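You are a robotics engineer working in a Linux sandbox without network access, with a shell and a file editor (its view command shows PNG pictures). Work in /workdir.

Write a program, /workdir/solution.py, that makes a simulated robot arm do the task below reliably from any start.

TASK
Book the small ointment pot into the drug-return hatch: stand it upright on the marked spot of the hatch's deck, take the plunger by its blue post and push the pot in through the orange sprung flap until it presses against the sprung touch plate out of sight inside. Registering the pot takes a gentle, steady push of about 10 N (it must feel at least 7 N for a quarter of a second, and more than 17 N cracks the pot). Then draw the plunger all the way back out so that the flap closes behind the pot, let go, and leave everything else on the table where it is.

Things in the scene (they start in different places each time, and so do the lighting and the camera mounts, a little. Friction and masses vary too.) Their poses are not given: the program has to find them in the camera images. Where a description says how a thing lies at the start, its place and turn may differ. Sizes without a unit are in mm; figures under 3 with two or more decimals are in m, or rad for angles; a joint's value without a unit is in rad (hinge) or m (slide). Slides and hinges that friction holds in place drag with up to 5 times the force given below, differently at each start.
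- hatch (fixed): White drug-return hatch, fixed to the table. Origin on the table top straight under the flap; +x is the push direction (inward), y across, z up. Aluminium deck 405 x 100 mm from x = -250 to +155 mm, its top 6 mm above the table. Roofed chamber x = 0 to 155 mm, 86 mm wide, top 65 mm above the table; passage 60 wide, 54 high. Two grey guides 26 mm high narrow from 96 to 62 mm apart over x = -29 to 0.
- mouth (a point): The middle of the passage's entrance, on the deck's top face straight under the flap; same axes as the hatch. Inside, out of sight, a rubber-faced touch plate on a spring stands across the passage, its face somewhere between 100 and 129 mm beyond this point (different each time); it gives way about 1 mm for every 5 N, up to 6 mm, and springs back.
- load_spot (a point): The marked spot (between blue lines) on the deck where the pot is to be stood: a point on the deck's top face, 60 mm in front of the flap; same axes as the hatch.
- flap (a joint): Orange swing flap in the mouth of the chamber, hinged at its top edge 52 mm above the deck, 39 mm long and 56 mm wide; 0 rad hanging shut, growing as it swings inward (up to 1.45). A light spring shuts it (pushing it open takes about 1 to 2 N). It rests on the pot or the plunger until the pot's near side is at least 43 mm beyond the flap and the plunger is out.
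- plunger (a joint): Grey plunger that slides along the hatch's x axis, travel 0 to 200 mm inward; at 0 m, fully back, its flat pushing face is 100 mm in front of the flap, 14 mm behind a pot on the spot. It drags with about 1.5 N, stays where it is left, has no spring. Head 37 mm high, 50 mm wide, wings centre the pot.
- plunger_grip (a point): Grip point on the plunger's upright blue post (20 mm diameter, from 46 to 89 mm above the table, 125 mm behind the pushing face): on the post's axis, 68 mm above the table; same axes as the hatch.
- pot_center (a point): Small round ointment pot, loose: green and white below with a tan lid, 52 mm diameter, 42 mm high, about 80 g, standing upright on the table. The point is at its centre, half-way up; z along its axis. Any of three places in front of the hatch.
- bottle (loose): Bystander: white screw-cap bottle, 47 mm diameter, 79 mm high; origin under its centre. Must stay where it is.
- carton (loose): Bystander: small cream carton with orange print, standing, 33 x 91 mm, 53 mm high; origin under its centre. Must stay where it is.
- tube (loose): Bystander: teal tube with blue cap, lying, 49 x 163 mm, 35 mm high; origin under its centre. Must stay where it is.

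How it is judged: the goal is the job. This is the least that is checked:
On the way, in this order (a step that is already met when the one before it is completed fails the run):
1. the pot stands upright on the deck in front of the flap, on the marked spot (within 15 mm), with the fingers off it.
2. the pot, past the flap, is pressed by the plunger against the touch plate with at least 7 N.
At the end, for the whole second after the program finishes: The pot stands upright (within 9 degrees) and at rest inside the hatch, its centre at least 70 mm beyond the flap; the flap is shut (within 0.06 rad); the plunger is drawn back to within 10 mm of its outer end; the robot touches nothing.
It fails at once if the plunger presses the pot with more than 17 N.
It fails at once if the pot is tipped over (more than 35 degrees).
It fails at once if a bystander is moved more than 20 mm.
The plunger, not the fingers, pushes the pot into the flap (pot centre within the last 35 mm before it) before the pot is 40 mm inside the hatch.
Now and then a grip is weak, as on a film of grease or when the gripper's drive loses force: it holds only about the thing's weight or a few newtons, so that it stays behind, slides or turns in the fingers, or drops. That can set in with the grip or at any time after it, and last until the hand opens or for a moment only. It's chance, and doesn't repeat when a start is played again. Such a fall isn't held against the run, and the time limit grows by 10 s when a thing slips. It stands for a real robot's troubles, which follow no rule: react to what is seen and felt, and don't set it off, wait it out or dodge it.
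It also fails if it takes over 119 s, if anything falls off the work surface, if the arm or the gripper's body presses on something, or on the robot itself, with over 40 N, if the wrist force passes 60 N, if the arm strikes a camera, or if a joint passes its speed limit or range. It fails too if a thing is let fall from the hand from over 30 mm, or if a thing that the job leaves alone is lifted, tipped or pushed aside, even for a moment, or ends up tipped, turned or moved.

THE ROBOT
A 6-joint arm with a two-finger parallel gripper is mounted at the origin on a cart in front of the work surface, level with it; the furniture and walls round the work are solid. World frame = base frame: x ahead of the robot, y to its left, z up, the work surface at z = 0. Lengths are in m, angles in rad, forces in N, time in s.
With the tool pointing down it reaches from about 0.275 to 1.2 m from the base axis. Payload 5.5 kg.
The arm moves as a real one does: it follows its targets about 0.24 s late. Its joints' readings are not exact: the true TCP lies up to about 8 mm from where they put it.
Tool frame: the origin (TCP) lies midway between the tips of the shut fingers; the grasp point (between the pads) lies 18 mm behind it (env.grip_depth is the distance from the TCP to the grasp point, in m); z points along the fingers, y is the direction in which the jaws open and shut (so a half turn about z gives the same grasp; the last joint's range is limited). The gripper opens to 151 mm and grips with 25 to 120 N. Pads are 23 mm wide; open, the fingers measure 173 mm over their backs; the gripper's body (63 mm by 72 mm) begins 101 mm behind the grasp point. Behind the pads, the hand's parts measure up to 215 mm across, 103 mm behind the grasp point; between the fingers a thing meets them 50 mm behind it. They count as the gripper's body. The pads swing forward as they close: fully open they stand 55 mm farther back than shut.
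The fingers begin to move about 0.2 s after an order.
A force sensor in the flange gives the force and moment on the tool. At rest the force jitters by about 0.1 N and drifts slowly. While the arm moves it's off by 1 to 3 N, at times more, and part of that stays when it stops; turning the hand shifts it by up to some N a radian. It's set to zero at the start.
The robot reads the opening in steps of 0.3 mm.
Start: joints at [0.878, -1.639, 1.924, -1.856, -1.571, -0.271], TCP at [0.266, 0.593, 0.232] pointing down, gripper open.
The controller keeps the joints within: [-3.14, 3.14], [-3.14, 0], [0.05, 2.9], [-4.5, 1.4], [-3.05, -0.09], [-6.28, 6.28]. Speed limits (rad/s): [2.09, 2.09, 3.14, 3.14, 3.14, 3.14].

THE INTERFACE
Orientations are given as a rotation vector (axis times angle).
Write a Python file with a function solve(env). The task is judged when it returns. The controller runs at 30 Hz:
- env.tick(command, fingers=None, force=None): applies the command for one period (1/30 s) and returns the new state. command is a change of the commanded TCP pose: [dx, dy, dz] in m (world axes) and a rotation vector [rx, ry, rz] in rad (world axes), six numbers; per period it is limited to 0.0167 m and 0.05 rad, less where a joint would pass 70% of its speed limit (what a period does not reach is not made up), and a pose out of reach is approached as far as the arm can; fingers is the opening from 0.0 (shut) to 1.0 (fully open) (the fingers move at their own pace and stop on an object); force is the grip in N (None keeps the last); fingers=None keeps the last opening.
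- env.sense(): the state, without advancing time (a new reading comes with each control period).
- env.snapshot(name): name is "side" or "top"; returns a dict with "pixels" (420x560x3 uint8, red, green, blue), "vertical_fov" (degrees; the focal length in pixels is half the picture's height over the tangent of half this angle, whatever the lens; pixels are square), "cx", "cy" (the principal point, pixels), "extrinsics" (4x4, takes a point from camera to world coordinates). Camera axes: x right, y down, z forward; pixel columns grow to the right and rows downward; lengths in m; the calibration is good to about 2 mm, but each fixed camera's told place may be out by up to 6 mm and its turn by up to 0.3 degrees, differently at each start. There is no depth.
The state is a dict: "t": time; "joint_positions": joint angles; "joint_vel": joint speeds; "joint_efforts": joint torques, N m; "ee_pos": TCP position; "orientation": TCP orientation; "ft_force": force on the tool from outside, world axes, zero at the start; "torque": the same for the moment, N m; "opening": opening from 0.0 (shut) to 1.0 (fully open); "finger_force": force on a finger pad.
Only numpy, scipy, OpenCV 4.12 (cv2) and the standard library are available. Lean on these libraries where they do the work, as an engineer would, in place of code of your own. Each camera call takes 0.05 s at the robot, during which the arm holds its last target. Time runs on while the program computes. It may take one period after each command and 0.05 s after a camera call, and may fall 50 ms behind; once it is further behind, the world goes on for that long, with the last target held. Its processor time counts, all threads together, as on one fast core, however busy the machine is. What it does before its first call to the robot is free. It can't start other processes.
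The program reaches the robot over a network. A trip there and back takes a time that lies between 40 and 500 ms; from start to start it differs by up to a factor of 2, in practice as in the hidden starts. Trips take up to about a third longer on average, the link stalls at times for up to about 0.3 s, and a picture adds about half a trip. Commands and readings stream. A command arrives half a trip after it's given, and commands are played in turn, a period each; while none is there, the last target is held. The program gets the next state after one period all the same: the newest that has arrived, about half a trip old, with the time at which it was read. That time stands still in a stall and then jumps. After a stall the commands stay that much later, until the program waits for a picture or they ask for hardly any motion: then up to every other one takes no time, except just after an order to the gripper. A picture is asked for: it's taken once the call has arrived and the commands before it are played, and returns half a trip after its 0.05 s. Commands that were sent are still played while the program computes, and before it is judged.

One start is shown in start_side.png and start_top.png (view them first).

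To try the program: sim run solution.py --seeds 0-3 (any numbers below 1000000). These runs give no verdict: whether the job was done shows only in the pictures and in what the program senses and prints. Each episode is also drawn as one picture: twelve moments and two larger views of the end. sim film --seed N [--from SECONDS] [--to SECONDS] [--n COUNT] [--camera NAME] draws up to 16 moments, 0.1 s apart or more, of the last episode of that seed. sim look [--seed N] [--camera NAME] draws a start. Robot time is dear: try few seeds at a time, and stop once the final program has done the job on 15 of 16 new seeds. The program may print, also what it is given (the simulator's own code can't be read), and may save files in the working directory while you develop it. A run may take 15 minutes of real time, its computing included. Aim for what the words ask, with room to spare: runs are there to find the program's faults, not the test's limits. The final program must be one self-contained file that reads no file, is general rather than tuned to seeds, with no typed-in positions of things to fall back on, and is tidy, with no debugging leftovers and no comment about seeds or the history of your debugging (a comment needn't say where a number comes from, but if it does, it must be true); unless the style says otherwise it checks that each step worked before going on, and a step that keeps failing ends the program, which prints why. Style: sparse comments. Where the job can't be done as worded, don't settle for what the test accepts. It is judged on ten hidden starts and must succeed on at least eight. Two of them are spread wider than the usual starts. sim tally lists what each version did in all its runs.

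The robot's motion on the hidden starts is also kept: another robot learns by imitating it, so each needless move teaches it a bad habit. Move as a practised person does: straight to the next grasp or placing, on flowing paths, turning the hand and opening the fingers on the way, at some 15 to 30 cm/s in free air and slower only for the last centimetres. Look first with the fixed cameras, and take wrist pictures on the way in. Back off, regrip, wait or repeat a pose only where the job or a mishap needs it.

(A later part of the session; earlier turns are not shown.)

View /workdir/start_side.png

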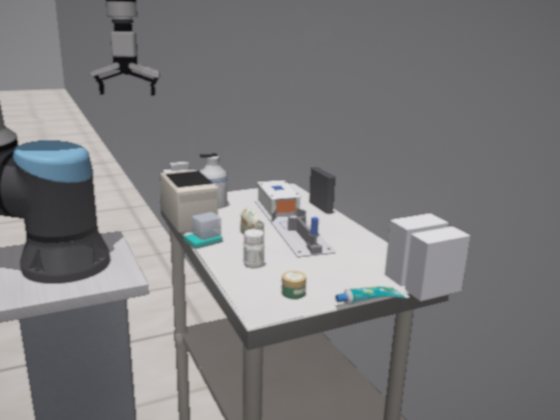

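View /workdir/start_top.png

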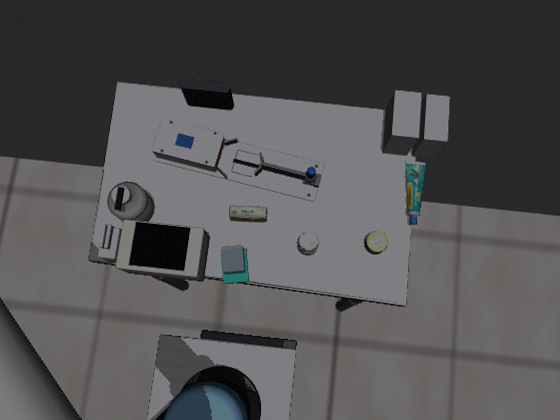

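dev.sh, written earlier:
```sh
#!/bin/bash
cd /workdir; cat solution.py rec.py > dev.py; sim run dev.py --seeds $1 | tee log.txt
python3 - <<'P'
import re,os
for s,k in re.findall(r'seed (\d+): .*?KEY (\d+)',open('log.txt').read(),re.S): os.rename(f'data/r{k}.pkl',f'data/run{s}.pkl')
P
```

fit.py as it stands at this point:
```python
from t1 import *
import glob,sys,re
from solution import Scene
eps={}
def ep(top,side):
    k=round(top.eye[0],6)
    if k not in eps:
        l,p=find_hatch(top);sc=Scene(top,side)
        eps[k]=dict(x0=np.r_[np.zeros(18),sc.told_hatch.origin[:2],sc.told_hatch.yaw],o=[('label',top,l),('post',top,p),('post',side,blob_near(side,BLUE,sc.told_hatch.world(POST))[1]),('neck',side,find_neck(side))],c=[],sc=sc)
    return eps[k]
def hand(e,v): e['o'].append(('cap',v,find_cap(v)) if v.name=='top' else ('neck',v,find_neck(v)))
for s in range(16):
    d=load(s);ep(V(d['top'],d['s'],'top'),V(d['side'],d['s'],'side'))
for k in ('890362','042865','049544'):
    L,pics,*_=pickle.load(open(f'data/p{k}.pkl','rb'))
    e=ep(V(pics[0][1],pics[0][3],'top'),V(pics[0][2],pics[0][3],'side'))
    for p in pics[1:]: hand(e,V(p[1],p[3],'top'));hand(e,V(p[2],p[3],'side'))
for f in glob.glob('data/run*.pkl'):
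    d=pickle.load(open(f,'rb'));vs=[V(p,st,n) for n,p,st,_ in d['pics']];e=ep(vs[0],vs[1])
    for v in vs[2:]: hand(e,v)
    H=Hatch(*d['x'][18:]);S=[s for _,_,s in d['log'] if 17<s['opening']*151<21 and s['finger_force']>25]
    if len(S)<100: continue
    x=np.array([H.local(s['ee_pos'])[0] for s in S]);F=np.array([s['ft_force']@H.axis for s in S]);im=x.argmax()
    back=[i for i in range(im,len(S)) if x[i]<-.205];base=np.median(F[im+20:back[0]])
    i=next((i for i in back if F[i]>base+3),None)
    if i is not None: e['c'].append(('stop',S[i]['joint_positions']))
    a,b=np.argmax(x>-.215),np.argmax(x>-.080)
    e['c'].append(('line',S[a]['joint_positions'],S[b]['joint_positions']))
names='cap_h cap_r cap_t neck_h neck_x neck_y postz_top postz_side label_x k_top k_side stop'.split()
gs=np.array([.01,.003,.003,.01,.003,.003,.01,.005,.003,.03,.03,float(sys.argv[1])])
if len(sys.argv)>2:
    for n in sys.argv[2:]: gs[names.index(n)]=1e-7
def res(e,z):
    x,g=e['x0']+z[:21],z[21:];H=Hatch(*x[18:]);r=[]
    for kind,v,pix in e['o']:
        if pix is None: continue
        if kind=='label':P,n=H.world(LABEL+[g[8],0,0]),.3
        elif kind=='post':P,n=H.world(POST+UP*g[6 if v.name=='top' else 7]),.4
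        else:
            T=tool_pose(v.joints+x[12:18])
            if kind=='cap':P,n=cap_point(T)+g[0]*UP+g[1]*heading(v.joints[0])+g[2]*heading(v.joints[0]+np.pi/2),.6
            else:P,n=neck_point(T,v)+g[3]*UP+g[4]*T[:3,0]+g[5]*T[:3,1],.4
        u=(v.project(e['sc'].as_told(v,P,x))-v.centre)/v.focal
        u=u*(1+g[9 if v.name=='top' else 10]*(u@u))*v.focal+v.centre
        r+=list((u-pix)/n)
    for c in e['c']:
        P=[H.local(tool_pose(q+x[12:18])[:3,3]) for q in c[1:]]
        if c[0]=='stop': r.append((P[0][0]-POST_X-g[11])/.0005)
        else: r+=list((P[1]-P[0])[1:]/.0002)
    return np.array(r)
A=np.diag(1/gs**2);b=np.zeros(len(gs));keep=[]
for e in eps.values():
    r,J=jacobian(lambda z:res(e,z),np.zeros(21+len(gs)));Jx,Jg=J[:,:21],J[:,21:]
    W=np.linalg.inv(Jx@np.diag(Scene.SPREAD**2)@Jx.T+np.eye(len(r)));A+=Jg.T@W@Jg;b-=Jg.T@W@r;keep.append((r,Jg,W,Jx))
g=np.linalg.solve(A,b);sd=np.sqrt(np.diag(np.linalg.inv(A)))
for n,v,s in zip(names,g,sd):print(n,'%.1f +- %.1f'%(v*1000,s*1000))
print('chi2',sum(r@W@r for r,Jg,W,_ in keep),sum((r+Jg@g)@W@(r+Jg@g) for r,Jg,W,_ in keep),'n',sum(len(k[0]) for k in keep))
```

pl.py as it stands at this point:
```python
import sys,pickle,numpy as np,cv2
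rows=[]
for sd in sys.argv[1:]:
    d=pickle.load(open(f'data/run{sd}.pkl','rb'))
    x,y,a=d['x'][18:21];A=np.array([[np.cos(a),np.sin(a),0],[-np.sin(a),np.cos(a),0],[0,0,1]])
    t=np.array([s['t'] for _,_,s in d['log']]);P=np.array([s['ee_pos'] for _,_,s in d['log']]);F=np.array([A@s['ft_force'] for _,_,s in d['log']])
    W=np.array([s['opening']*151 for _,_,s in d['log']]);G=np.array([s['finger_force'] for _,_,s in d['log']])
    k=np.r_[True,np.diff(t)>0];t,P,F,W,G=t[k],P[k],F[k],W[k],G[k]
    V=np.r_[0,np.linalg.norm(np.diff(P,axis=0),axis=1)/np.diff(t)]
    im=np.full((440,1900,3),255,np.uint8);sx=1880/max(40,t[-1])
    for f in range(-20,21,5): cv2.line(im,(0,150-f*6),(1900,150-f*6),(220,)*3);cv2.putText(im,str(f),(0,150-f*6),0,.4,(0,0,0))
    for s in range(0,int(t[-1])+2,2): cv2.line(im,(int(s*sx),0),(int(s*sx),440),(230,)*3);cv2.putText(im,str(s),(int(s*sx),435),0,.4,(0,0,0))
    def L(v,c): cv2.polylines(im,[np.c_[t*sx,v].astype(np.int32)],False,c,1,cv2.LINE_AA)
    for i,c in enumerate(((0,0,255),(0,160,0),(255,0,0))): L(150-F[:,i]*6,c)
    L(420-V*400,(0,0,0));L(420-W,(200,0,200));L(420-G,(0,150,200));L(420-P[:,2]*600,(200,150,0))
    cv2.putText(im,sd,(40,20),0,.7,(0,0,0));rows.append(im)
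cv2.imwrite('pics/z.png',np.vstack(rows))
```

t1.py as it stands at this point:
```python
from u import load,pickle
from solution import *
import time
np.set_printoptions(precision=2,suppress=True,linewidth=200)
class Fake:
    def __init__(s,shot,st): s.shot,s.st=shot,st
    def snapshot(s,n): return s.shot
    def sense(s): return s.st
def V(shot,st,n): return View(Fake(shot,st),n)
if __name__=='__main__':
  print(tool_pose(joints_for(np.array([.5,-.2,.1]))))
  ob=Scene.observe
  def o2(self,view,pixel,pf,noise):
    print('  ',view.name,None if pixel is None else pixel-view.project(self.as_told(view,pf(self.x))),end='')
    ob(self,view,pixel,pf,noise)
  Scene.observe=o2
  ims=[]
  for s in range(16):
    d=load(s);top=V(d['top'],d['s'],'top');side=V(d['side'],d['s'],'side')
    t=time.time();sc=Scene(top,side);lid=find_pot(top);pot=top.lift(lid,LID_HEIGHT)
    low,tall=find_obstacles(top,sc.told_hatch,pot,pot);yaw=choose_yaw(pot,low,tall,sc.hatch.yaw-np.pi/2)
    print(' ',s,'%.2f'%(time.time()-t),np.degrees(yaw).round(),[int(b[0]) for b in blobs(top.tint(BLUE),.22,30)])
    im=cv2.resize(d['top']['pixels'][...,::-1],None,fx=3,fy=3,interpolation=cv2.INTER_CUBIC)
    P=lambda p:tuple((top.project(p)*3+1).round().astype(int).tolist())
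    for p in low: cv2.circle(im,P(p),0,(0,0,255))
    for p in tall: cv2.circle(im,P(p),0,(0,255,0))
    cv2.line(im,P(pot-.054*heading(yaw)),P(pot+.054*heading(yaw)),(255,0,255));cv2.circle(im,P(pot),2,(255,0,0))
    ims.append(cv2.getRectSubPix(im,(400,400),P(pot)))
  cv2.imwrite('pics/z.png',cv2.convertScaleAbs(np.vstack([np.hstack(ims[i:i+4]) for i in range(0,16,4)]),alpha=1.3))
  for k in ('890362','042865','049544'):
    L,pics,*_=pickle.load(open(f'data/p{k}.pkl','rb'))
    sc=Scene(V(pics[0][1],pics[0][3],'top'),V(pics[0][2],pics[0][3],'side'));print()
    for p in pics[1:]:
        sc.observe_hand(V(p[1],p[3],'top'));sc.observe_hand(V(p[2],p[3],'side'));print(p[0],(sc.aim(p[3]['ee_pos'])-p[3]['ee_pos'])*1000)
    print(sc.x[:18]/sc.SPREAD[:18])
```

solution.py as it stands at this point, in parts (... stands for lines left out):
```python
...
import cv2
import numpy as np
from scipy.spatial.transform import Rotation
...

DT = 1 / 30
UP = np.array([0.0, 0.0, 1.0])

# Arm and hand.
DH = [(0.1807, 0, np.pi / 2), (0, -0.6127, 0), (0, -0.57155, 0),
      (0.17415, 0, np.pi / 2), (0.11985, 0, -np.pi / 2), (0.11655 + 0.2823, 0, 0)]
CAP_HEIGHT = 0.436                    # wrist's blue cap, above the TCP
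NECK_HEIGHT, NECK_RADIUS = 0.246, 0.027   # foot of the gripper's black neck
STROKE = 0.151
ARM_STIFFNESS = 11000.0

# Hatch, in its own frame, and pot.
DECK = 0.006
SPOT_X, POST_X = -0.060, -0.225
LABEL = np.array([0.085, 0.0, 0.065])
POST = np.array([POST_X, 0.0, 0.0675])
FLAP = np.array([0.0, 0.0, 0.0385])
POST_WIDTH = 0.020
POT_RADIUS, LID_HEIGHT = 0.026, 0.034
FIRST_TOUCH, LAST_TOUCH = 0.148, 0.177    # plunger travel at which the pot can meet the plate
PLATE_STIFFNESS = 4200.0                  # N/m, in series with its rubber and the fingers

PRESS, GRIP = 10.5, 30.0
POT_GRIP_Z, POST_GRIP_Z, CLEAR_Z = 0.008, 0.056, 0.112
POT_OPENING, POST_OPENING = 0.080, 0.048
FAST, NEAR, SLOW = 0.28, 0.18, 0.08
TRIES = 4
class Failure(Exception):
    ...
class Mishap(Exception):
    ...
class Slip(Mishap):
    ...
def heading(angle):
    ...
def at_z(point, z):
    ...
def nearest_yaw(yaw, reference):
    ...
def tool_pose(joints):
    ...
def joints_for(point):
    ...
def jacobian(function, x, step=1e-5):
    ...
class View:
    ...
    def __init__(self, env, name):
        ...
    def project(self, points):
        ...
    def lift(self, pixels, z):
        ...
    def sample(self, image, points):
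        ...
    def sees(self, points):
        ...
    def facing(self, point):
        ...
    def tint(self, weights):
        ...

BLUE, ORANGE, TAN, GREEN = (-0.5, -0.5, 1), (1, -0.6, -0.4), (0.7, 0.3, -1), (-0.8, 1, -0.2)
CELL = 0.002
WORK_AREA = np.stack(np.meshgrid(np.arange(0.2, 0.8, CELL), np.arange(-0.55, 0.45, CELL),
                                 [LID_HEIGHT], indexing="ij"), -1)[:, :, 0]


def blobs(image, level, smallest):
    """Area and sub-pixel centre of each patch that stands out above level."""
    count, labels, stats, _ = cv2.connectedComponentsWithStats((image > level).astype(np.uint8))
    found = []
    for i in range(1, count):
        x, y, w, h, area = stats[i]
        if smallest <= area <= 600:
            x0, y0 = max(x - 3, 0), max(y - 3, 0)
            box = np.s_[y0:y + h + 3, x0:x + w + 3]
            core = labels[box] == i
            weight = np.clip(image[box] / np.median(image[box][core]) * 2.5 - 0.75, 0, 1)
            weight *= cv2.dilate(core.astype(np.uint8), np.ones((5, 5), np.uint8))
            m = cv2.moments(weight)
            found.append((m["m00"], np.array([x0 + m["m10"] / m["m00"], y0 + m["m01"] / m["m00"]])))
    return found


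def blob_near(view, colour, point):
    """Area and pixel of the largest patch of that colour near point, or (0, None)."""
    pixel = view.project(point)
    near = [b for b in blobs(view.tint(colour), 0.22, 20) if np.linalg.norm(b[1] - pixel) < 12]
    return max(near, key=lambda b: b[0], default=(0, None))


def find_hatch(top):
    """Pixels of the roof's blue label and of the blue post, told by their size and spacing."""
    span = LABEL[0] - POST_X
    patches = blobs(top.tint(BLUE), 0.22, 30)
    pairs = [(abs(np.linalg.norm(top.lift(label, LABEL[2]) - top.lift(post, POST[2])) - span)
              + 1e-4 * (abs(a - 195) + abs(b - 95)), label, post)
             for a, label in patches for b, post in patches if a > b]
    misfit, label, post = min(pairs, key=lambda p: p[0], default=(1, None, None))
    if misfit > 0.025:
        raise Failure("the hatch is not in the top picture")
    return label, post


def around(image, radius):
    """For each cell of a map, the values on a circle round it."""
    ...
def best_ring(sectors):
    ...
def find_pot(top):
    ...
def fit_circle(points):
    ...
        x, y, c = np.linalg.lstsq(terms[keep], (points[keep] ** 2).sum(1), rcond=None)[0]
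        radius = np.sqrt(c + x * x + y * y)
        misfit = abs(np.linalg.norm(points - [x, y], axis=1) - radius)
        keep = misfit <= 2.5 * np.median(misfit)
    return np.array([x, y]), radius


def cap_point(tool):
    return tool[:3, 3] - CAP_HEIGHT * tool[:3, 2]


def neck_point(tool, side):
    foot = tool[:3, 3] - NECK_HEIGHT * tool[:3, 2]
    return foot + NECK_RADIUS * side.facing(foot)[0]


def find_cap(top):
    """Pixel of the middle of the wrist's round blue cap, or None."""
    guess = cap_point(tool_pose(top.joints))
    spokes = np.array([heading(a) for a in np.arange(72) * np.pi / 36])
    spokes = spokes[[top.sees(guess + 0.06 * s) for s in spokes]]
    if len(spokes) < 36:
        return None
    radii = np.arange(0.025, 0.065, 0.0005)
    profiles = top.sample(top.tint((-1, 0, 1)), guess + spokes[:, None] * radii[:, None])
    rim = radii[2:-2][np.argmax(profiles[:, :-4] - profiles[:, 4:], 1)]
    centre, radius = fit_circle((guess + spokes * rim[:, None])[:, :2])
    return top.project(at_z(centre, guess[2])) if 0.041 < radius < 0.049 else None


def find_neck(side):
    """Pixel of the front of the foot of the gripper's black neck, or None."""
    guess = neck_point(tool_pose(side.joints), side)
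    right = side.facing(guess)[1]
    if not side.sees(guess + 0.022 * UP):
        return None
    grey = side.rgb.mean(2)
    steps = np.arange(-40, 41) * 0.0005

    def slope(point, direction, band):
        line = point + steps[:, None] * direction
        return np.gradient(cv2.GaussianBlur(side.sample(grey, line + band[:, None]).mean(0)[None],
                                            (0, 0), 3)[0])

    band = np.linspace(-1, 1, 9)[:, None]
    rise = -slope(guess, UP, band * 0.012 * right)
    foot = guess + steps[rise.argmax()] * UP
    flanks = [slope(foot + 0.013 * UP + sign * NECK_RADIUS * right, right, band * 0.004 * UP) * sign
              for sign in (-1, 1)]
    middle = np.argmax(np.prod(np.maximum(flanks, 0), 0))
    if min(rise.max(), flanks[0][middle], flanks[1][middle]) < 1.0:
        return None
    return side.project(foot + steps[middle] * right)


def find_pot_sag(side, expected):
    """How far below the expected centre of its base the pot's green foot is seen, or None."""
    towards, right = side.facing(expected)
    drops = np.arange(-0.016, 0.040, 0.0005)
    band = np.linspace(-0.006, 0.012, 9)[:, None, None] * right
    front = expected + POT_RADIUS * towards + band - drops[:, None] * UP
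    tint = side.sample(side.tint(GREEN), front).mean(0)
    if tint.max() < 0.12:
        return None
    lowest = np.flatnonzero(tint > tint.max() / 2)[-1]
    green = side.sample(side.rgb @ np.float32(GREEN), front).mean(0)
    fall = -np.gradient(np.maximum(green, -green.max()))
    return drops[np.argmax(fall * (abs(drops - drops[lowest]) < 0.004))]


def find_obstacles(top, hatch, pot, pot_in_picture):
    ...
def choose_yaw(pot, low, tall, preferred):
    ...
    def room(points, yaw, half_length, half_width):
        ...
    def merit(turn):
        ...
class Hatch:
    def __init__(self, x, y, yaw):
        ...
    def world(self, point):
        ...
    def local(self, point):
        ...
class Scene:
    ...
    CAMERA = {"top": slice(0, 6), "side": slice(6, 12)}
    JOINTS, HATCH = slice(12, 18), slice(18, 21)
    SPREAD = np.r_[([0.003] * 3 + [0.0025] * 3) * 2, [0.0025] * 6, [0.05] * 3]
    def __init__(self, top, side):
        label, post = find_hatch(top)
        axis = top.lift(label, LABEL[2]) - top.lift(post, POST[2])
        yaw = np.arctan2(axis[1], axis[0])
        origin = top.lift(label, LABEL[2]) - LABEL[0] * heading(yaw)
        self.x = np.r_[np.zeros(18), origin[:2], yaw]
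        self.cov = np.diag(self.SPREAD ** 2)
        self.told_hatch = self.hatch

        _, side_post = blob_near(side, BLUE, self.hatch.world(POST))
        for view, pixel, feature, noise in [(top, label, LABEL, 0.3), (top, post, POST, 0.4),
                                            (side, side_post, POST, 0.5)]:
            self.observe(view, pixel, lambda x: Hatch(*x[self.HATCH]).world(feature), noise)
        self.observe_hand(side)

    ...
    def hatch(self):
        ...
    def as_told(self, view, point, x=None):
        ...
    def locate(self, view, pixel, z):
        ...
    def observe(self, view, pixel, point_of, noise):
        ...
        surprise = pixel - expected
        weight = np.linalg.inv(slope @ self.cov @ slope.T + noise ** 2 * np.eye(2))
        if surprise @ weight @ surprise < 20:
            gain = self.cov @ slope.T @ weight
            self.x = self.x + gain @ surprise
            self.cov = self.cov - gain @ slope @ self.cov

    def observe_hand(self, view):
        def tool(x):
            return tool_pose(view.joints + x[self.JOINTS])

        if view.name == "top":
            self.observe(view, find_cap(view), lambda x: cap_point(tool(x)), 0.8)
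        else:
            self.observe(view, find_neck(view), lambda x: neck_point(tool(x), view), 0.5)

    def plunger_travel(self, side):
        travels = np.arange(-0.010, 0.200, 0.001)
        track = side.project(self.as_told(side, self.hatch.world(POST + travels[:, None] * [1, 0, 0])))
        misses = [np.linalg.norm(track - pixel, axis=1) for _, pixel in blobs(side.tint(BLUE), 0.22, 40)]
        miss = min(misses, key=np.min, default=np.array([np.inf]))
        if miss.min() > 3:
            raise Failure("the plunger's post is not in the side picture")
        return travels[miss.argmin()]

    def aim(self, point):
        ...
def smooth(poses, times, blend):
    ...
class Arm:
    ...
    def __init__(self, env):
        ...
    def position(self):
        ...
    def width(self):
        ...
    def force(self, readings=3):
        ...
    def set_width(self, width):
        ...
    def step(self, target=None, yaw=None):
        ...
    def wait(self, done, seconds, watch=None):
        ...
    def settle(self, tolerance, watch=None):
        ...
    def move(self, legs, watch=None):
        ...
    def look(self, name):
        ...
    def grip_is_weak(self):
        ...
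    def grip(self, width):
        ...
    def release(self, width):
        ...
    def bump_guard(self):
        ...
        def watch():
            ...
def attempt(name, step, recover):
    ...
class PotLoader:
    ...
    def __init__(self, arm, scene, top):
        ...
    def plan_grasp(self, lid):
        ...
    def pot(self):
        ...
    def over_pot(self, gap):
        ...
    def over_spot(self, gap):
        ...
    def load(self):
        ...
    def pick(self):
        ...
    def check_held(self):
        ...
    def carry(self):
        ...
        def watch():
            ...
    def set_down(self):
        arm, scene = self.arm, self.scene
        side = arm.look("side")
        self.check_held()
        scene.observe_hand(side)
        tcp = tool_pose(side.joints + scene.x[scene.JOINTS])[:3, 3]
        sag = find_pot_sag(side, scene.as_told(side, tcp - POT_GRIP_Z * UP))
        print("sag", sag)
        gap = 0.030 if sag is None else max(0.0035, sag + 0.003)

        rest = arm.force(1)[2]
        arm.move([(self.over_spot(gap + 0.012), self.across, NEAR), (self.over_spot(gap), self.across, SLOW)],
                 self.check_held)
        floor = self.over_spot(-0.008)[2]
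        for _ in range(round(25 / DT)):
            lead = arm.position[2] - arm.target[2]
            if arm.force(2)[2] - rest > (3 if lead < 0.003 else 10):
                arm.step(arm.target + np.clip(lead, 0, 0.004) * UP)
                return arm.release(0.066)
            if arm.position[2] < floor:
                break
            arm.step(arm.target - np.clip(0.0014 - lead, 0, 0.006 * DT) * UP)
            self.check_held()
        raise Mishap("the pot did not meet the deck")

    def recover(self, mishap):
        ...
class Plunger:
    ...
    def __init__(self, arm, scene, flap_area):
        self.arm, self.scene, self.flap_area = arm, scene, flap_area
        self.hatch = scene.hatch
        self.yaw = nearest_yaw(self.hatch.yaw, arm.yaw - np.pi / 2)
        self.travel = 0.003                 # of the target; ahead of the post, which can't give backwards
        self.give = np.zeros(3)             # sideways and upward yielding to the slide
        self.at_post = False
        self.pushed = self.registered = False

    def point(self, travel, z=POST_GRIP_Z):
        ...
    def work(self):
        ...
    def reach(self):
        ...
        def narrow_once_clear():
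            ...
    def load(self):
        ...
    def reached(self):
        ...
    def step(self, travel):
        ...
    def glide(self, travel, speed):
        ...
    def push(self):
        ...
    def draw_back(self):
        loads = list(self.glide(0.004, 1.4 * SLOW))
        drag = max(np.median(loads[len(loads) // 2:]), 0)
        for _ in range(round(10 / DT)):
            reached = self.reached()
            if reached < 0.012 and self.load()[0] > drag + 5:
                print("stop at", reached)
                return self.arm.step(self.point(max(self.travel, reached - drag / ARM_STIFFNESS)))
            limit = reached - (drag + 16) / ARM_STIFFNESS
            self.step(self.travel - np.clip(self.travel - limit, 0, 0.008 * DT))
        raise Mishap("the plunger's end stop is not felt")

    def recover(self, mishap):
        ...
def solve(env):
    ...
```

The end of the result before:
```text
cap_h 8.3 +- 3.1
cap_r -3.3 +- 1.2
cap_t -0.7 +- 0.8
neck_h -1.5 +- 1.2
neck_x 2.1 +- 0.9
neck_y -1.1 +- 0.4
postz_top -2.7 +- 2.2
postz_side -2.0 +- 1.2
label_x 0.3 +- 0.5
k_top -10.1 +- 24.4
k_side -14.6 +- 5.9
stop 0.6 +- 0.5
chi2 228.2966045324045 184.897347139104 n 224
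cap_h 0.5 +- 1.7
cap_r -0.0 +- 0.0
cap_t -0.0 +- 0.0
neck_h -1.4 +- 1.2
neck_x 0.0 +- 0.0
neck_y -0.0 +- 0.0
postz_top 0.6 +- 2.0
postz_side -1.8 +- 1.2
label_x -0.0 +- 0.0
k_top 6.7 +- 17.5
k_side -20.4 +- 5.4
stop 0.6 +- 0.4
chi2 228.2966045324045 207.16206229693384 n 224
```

```bash
cd /workdir; python3 - <<'E'
s=open('solution.py').read()
def rep(a,b):
    global s
    assert s.count(a)==1,(a,s.count(a)); s=s.replace(a,b)
rep("        self.observe_hand(side)\n","        self.observe_hand(side, noise=1.2)      # the hand starts in the picture's corner\n")
rep("def observe_hand(self, view):","def observe_hand(self, view, noise=0.6):")
rep("cap_point(tool(x)), 0.8)","cap_point(tool(x)), noise)")
rep("neck_point(tool(x), view), 0.5)","neck_point(tool(x), view), noise)")
rep("self.travel = 0.003   ","self.travel = 0.006   ")
rep("self.glide(0.004, 1.4","self.glide(0.006, 1.4")
rep("expected + POT_RADIUS * towards","expected + POT_FOOT_RADIUS * towards")
rep("POT_RADIUS, LID_HEIGHT = 0.026, 0.034","POT_RADIUS, POT_FOOT_RADIUS, LID_HEIGHT = 0.026, 0.021, 0.034")
rep("max(0.0035, sag + 0.003)","max(0.003, sag + 0.004)")
open('solution.py','w').write(s)
E
./dev.sh 4-11 | grep -v -e drawn -e KEY; python3 fit.py .0005; python3 fit.py .0005 cap_r cap_t neck_x neck_y label_x
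```

```text
seed 4: ran (35.52 s, 0.06 s of it while the program computed)
  peaks (forces smoothed over 0.04 s; joint_speed as a share of its limit): {'wrist_N': 20.23, 'joint_speed': 0.37}
  printed:
    sag 0.00650000000000002
    pressed with 10.9 N over a drag of 6.5 N, 177 mm in
    stop at 0.006188665007738856
    the pot is booked in, the plunger is back and the flap is shut
seed 5: ran (29.67 s, 0.05 s of it while the program computed)
  peaks (forces smoothed over 0.04 s; joint_speed as a share of its limit): {'wrist_N': 18.61, 'joint_speed': 0.46}
  printed:
    sag -0.0004999999999999866
    pressed with 10.9 N over a drag of 5.4 N, 161 mm in
    stop at 0.005944541248470818
    the pot is booked in, the plunger is back and the flap is shut
seed 6: ran (39.79 s, 0.07 s of it while the program computed)
  peaks (forces smoothed over 0.04 s; joint_speed as a share of its limit): {'wrist_N': 24.95, 'joint_speed': 0.38}
  printed:
    sag -0.0004999999999999866
    pressed with 10.0 N over a drag of 6.6 N, 184 mm in
    stop at 0.001964247453640898
    the pot is booked in, the plunger is back and the flap is shut
seed 7: ran (32.92 s, 0.06 s of it while the program computed)
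  peaks (forces smoothed over 0.04 s; joint_speed as a share of its limit): {'wrist_N': 15.94, 'joint_speed': 0.37}
  printed:
    sag 0.0030000000000000165
    pressed with 10.8 N over a drag of 3.5 N, 163 mm in
    stop at 0.0014123800190051561
    the pot is booked in, the plunger is back and the flap is shut
seed 8: ran (37.22 s, 0.07 s of it while the program computed)
  peaks (forces smoothed over 0.04 s; joint_speed as a share of its limit): {'wrist_N': 18.82, 'joint_speed': 0.46}
  printed:
    sag 0.0010000000000000148
    pressed with 10.6 N over a drag of 6.1 N, 183 mm in
    stop at 0.004929853300562469
    the pot is booked in, the plunger is back and the flap is shut
seed 9: ran (37.29 s, 0.06 s of it while the program computed)
  peaks (forces smoothed over 0.04 s; joint_speed as a share of its limit): {'wrist_N': 20.31, 'joint_speed': 0.37}
  printed:
    sag 0.0010000000000000148
    pressed with 10.2 N over a drag of 6.5 N, 177 mm in
    stop at 0.0027517488657407894
    the pot is booked in, the plunger is back and the flap is shut
seed 10: ran (34.34 s, 0.05 s of it while the program computed)
  peaks (forces smoothed over 0.04 s; joint_speed as a share of its limit): {'wrist_N': 21.2, 'joint_speed': 0.41}
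  printed:
    sag 0.0005000000000000143
    pressed with 10.6 N over a drag of 8.5 N, 168 mm in
    stop at -0.0003248607236601654
    the pot is booked in, the plunger is back and the flap is shut
seed 11: ran (30.05 s, 0.07 s of it while the program computed)
  peaks (forces smoothed over 0.04 s; joint_speed as a share of its limit): {'wrist_N': 19.83, 'joint_speed': 0.35}
  printed:
    sag 0.0005000000000000143
    pressed with 10.2 N over a drag of 4.7 N, 160 mm in
    stop at 0.0022590002527801242
    the pot is booked in, the plunger is back and the flap is shut
8 run
cap_h 10.1 +- 2.9
cap_r -4.1 +- 1.0
cap_t -0.5 +- 0.7
neck_h -3.2 +- 1.2
neck_x 3.9 +- 0.7
neck_y -1.4 +- 0.3
postz_top -4.5 +- 1.5
postz_side -3.8 +- 1.2
label_x 0.7 +- 0.5
k_top -30.7 +- 23.6
k_side -16.5 +- 4.6
stop 1.1 +- 0.4
chi2 476.6563434454298 347.25728074684577 n 296
cap_h -3.6 +- 1.4
cap_r -0.0 +- 0.0
cap_t 0.0 +- 0.0
neck_h -4.0 +- 1.1
neck_x 0.0 +- 0.0
neck_y -0.0 +- 0.0
postz_top -1.0 +- 1.4
postz_side -3.6 +- 1.1
label_x -0.0 +- 0.0
k_top 11.2 +- 16.8
k_side -25.2 +- 4.4
stop 1.2 +- 0.4
chi2 476.6563434454298 411.3968116380496 n 296
```

```bash
cd /workdir; sed -i 's/+g\[5\]\*T\[:3,1\],.4/+g[5]*T[:3,1],(1.2 if v.joints[0]>.8 else .4)/' fit.py; python3 fit.py .0003 k_top k_side label_x cap_t
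cat > replay.py <<'E'
from t1 import *
import glob,solution
out=[]
for f in sorted(glob.glob('data/run*.pkl')):
    d=pickle.load(open(f,'rb'));vs=[V(p,st,n) for n,p,st,_ in d['pics']]
    if len(vs)!=5: continue
    sc=Scene(vs[0],vs[1]);H=Hatch(*d['x'][18:]);S=[s for _,_,s in d['log'] if 17<s['opening']*151<21 and s['finger_force']>25]
    x=np.array([H.local(s['ee_pos'])[0] for s in S]);F=np.array([s['ft_force']@H.axis for s in S]);im=x.argmax()
    back=[i for i in range(im,len(S)) if x[i]<-.205];base=np.median(F[im+20:back[0]])
    i=next((i for i in back if F[i]>base+3),None);a,b=np.argmax(x>-.215),np.argmax(x>-.080)
    P=lambda i:sc.hatch.local(tool_pose(S[i]['joint_positions']+sc.x[12:18])[:3,3])*1000
    r=[P(i)[0]+225]
    sc.observe_hand(vs[2]);r.append(P(i)[0]+225);sc.observe_hand(vs[3]);r.append(P(i)[0]+225);r+=list((P(b)-P(a))[1:])
    tcp=tool_pose(vs[3].joints+sc.x[12:18])[:3,3]
    r.append(1000*find_pot_sag(vs[3],sc.as_told(vs[3],tcp-POT_GRIP_Z*UP)));r.append(1000*sc.plunger_travel(vs[4]))
    r.append(blob_near(vs[4],ORANGE,sc.hatch.world(FLAP))[0]/blob_near(vs[1],ORANGE,sc.hatch.world(FLAP))[0])
    out.append(r);print(f,np.array(r))
print('stop0 stop_cap stop_neck dy dz sag travel flap');print(np.mean(out,0),np.std(out,0))
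E
python3 replay.py
```

```text
cap_h 8.3 +- 2.2
cap_r -3.8 +- 0.9
cap_t 0.0 +- 0.0
neck_h -3.2 +- 1.2
neck_x 4.1 +- 0.7
neck_y -1.4 +- 0.3
postz_top -3.9 +- 1.4
postz_side -3.7 +- 1.2
label_x 0.0 +- 0.0
k_top -0.0 +- 0.0
k_side -0.0 +- 0.0
stop 0.5 +- 0.3
chi2 451.73695042965426 351.63183517602545 n 296
data/run0.pkl [ 1.78  3.62  3.6   1.3   0.06 -4.   -1.    1.  ]
data/run1.pkl [-1.65  2.13  1.77  0.66 -0.05  0.   -0.    1.  ]
data/run10.pkl [-1.71 -0.19 -0.21  1.1   0.18  0.5  -1.    0.99]
data/run11.pkl [ 2.88  2.79  2.27  0.74  0.01  0.5  -0.    1.  ]
data/run2.pkl [-1.65  2.4   2.26  1.03  0.05 -1.   -1.    1.  ]
data/run3.pkl [ 3.06  4.96  4.68  0.31  0.01  2.5  -0.    1.  ]
data/run4.pkl [ 4.82  6.95  6.27  1.5   0.09  6.5  -1.    0.99]
data/run5.pkl [ 2.93  6.26  6.1   0.98  0.13 -0.5  -1.    1.  ]
data/run6.pkl [-0.68  2.77  1.99 -1.34 -0.02 -0.5   1.    1.  ]
data/run7.pkl [-1.46  1.7   1.48  0.66  0.11  3.   -1.    0.99]
data/run8.pkl [ 3.78  5.6   4.98  0.55 -0.02  1.   -0.    1.  ]
data/run9.pkl [-3.14  2.63  2.81  1.09 -0.03  1.    1.    1.  ]
stop0 stop_cap stop_neck dy dz sag travel flap
[ 0.75  3.47  3.17  0.71  0.04  0.75 -0.33  1.  ] [2.6  2.   1.9  0.7  0.07 2.43 0.75 0.  ]
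```

```bash
cd /workdir; python3 - <<'E'
s=open('solution.py').read()
def rep(a,b):
    global s
    assert s.count(a)==1,(a,s.count(a)); s=s.replace(a,b)
a=s.index("CAP_HEIGHT = ");b=s.index("STROKE =")
s=s[:a]+'''CAP_HEIGHT, CAP_SETBACK = 0.444, 0.004    # the wrist's blue cap: above the TCP, and towards the elbow
NECK = np.array([0.004, -0.0014, -0.243])  # foot of the gripper's black neck, in the tool frame
NECK_RADIUS = 0.027
'''+s[b:]
rep("0.0, 0.0675])","0.0, 0.0637])")
rep('''def cap_point(tool):
    return tool[:3, 3] - CAP_HEIGHT * tool[:3, 2]


def neck_point(tool, side):
    foot = tool[:3, 3] - NECK_HEIGHT * tool[:3, 2]
''','''def cap_point(joints):
    tool = tool_pose(joints)
    return tool[:3, 3] - CAP_HEIGHT * tool[:3, 2] - CAP_SETBACK * heading(joints[0])


def neck_point(joints, side):
    tool = tool_pose(joints)
    foot = tool[:3, 3] + tool[:3, :3] @ NECK
''')
rep("cap_point(tool_pose(top.joints))","cap_point(top.joints)")
rep("neck_point(tool_pose(side.joints), side)","neck_point(side.joints, side)")
rep('''        def tool(x):
            return tool_pose(view.joints + x[self.JOINTS])

''','')
rep("cap_point(tool(x))","cap_point(view.joints + x[self.JOINTS])")
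rep("neck_point(tool(x), view)","neck_point(view.joints + x[self.JOINTS], view)")
open('solution.py','w').write(s)
E
python3 replay.py; python3 - <<'E'
from t1 import *
r=[];r2=[];r3=[]
for s in (0,3,4,6,13,15):
    d=load(s);top=V(d['top'],d['s'],'top');l,p=find_hatch(top);c=tuple(np.round(p)+.5)
    f=lambda im:cv2.resize(cv2.getRectSubPix(im,(24,24),c),None,fx=12,fy=12,interpolation=cv2.INTER_NEAREST)
    a=f(top.rgb)[...,::-1]*1.5;a=np.ascontiguousarray(a);cv2.circle(a,tuple(((p-np.round(p)+11.5)*12).astype(int).tolist()),3,(0,0,255),-1)
    r.append(a);r2.append(cv2.cvtColor(f(top.tint(BLUE))*200,cv2.COLOR_GRAY2BGR))
cv2.imwrite('pics/z.png',np.vstack([np.hstack(r),np.hstack(r2)]).clip(0,255).astype(np.uint8))
E
```

View /workdir/pics/z.png

```text
data/run0.pkl [ 1.49  1.11  1.92  0.44  0.06 -0.5  -2.    1.  ]
data/run1.pkl [-1.44  1.57  1.38  0.2  -0.04  3.   -0.    1.  ]
data/run10.pkl [-2.12 -1.83 -1.43  0.67  0.18  3.5  -1.    0.99]
data/run11.pkl [ 2.51  0.32  0.68 -0.11  0.03  2.5  -1.    1.  ]
data/run2.pkl [-1.9   0.64  1.06  0.57  0.05  0.5  -2.    1.  ]
data/run3.pkl [ 3.09  3.57  3.77 -0.12  0.02  5.   -1.    1.  ]
data/run4.pkl [ 4.41  4.72  4.62  0.92  0.09  9.   -2.    0.99]
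data/run5.pkl [ 2.47  4.87  5.01  0.62  0.13  4.   -1.    1.  ]
data/run6.pkl [-0.87  1.18  0.9  -1.82 -0.02  2.5   1.    1.  ]
data/run7.pkl [-1.74  0.07  0.25  0.18  0.11  5.5  -1.    0.99]
data/run8.pkl [ 3.93  4.98  4.61  0.08 -0.02  3.   -1.    1.  ]
data/run9.pkl [-2.77  0.25  1.19  0.26 -0.01  3.5  -0.    1.  ]
stop0 stop_cap stop_neck dy dz sag travel flap
[ 0.59  1.79  2.    0.16  0.05  3.46 -0.92  1.  ] [2.53 2.12 1.95 0.67 0.07 2.31 0.86 0.  ]
```

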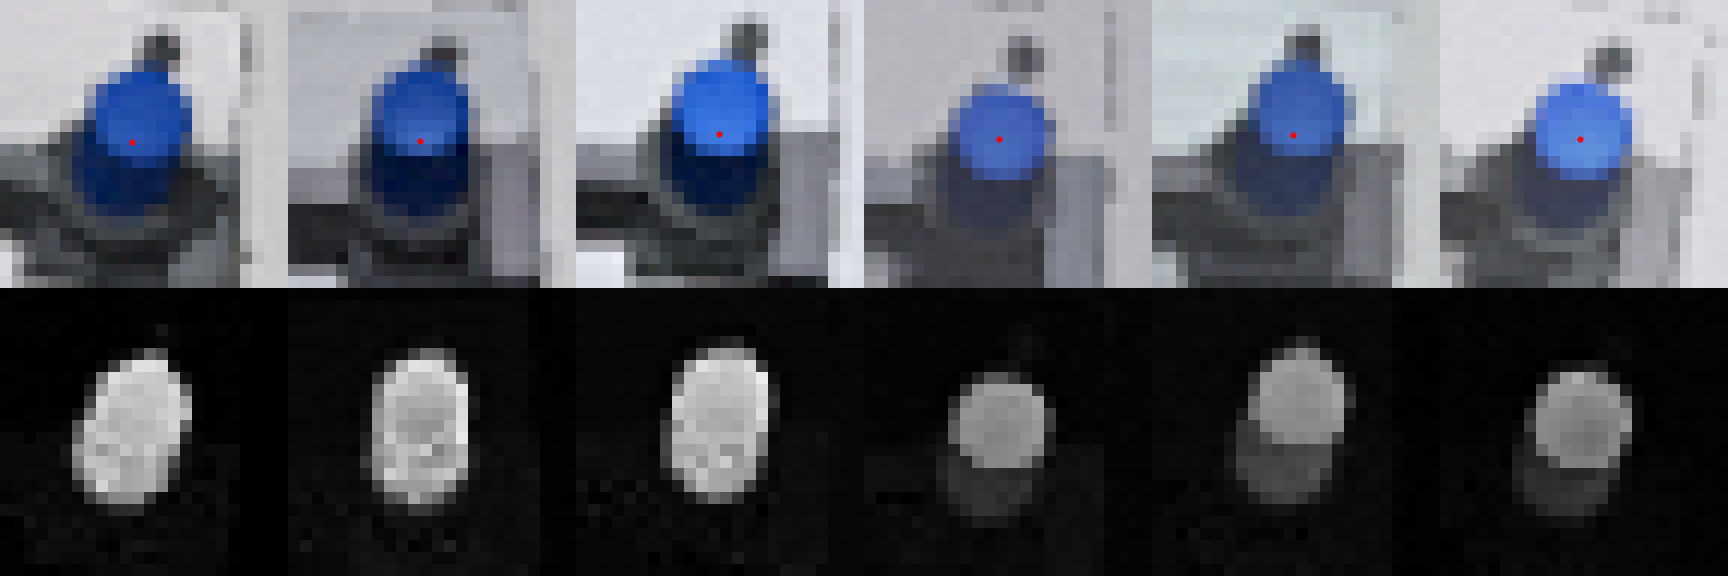

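```bash
cd /workdir; python3 - <<'E'
s=open('solution.py').read()
def rep(a,b):
    global s
    assert s.count(a)==1,(a,s.count(a)); s=s.replace(a,b)
rep('''        raise Failure("the hatch is not in the top picture")
    return label, post
''','''        raise Failure("the hatch is not in the top picture")
    # Haze can hide the post's shaded side, so only its lit end is used.
    patch = cv2.getRectSubPix(top.rgb, (21, 21), tuple(np.round(post)))
    lit = patch @ np.float32(BLUE) * patch[..., 2]
    return label, np.round(post) - 10 + centroid(lit / np.percentile(lit, 95))
''')
rep('''"""Pixels of the roof's blue label and of the blue post, told''','''"""Pixels of the roof's blue label and of the blue post's top, told''')
a=s.index("def blobs(");b=s.index("def blob_near")
s=s[:a]+'''def centroid(image):
    """Sub-pixel centre of the part of image that is near 1 rather than 0."""
    m = cv2.moments(np.clip(2.5 * image - 0.75, 0, 1))
    return np.array([m["m10"], m["m01"]]) / m["m00"]


def blobs(view, colour):
    """Area and centre of each small patch of that colour."""
    image = view.tint(colour)
    count, labels, stats, _ = cv2.connectedComponentsWithStats((image > 0.22).astype(np.uint8))
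    found = []
    for i in range(1, count):
        x, y, w, h, area = stats[i]
        if 25 <= area <= 600:
            x0, y0 = max(x - 3, 0), max(y - 3, 0)
            box = np.s_[y0:y + h + 3, x0:x + w + 3]
            core = labels[box] == i
            near = cv2.dilate(core.astype(np.uint8), np.ones((5, 5), np.uint8))
            found.append((area, centroid(near * image[box] / np.median(image[box][core])) + [x0, y0]))
    return found


'''+s[b:]
rep("blobs(view.tint(colour), 0.22, 20)","blobs(view, colour)")
rep("blobs(top.tint(BLUE), 0.22, 30)","blobs(top, BLUE)")
rep("blobs(side.tint(BLUE), 0.22, 40)","blobs(side, BLUE)")
rep("FLAP = np","POST_TOP = np.array([POST_X, 0.0, 0.089])\nFLAP = np")
rep("axis = top.lift(label, LABEL[2]) - top.lift(post, POST[2])","axis = top.lift(label, LABEL[2]) - top.lift(post, POST_TOP[2])")
rep("(top, post, POST, 0.4)","(top, post, POST_TOP, 0.4)")
open('solution.py','w').write(s)
f=open('fit.py').read()
f=f.replace("H.world(POST+UP","H.world((POST_TOP if v.name=='top' else POST)+UP").replace("cap_point(T)","cap_point(v.joints+x[12:18])").replace("neck_point(T,v)","neck_point(v.joints+x[12:18],v)")
open('fit.py','w').write(f)
E
sed -i 's/blobs(top.tint(BLUE),.22,30)/blobs(top,BLUE)/' t1.py
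python3 fit.py .003 k_top k_side label_x cap_t; python3 replay.py; python3 - <<'E'
from t1 import *
r=[]
for s in (0,2,3,4,7,10):
    d=pickle.load(open(f'data/run{s}.pkl','rb'));vs=[V(p,st,n) for n,p,st,_ in d['pics']];v=vs[3]
    sc=Scene(vs[0],vs[1]);sc.observe_hand(vs[2]);sc.observe_hand(v)
    tcp=tool_pose(v.joints+sc.x[12:18])[:3,3];e=sc.as_told(v,tcp-POT_GRIP_Z*UP);sag=find_pot_sag(v,e)
    c=np.round(v.project(tcp+.12*UP));im=cv2.resize(cv2.getRectSubPix(v.rgb,(45,141),tuple(c)),None,fx=7,fy=7,interpolation=cv2.INTER_CUBIC)[...,::-1].copy()*1.3
    def M(p,col): cv2.circle(im,tuple(((p-c+[22.5,70.5])*7).astype(int).tolist()),2,col,-1)
    M(find_neck(v),(0,0,255));M(v.project(sc.as_told(v,neck_point(v.joints+sc.x[12:18],v))),(255,0,0))
    f=e+POT_FOOT_RADIUS*v.facing(e)[0];M(v.project(f),(255,0,0));M(v.project(f-sag*UP),(0,0,255));r.append(im)
cv2.imwrite('pics/z.png',np.hstack(r).clip(0,255).astype(np.uint8))
E
```

View /workdir/pics/z.png

```text
cap_h -2.3 +- 2.4
cap_r 2.1 +- 1.0
cap_t -0.0 +- 0.0
neck_h 0.1 +- 1.2
neck_x 1.6 +- 0.7
neck_y -0.5 +- 0.3
postz_top -8.7 +- 1.4
postz_side 0.4 +- 1.2
label_x 0.0 +- 0.0
k_top 0.0 +- 0.0
k_side -0.0 +- 0.0
stop 3.0 +- 0.7
chi2 400.5122086799725 333.8656995233212 n 296
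data/run0.pkl [ 1.71  1.06  2.18  1.24  0.07 -1.5  -3.    1.  ]
data/run1.pkl [-1.04  1.54  1.63  1.2  -0.04  4.   -1.    1.  ]
data/run10.pkl [-1.33 -1.33 -0.72  1.7   0.18  4.   -2.    1.  ]
data/run11.pkl [ 2.35  0.13  0.76  0.54  0.03  2.   -2.    1.  ]
data/run2.pkl [-1.78  0.47  1.14  1.61  0.06  1.5  -2.    0.99]
data/run3.pkl [ 3.55  3.74  4.25  1.03  0.02  5.5  -2.    1.01]
data/run4.pkl [ 4.38  4.46  4.64  1.86  0.1  10.5  -3.    1.  ]
data/run5.pkl [ 3.33  5.52  5.82  1.69  0.13  3.   -2.    1.01]
data/run6.pkl [ 0.04  1.11  1.56  0.61 -0.    3.5  -1.    1.  ]
data/run7.pkl [-1.2   0.26  0.66  1.08  0.11  6.5  -2.    1.02]
data/run8.pkl [ 4.38  5.02  4.98  1.25 -0.01  3.5  -1.    1.01]
data/run9.pkl [-2.73  0.07  1.39  1.13  0.01  3.   -1.    1.  ]
stop0 stop_cap stop_neck dy dz sag travel flap
[ 0.97  1.84  2.36  1.25  0.06  3.79 -1.83  1.  ] [2.48 2.16 1.96 0.4  0.06 2.79 0.69 0.01]
```

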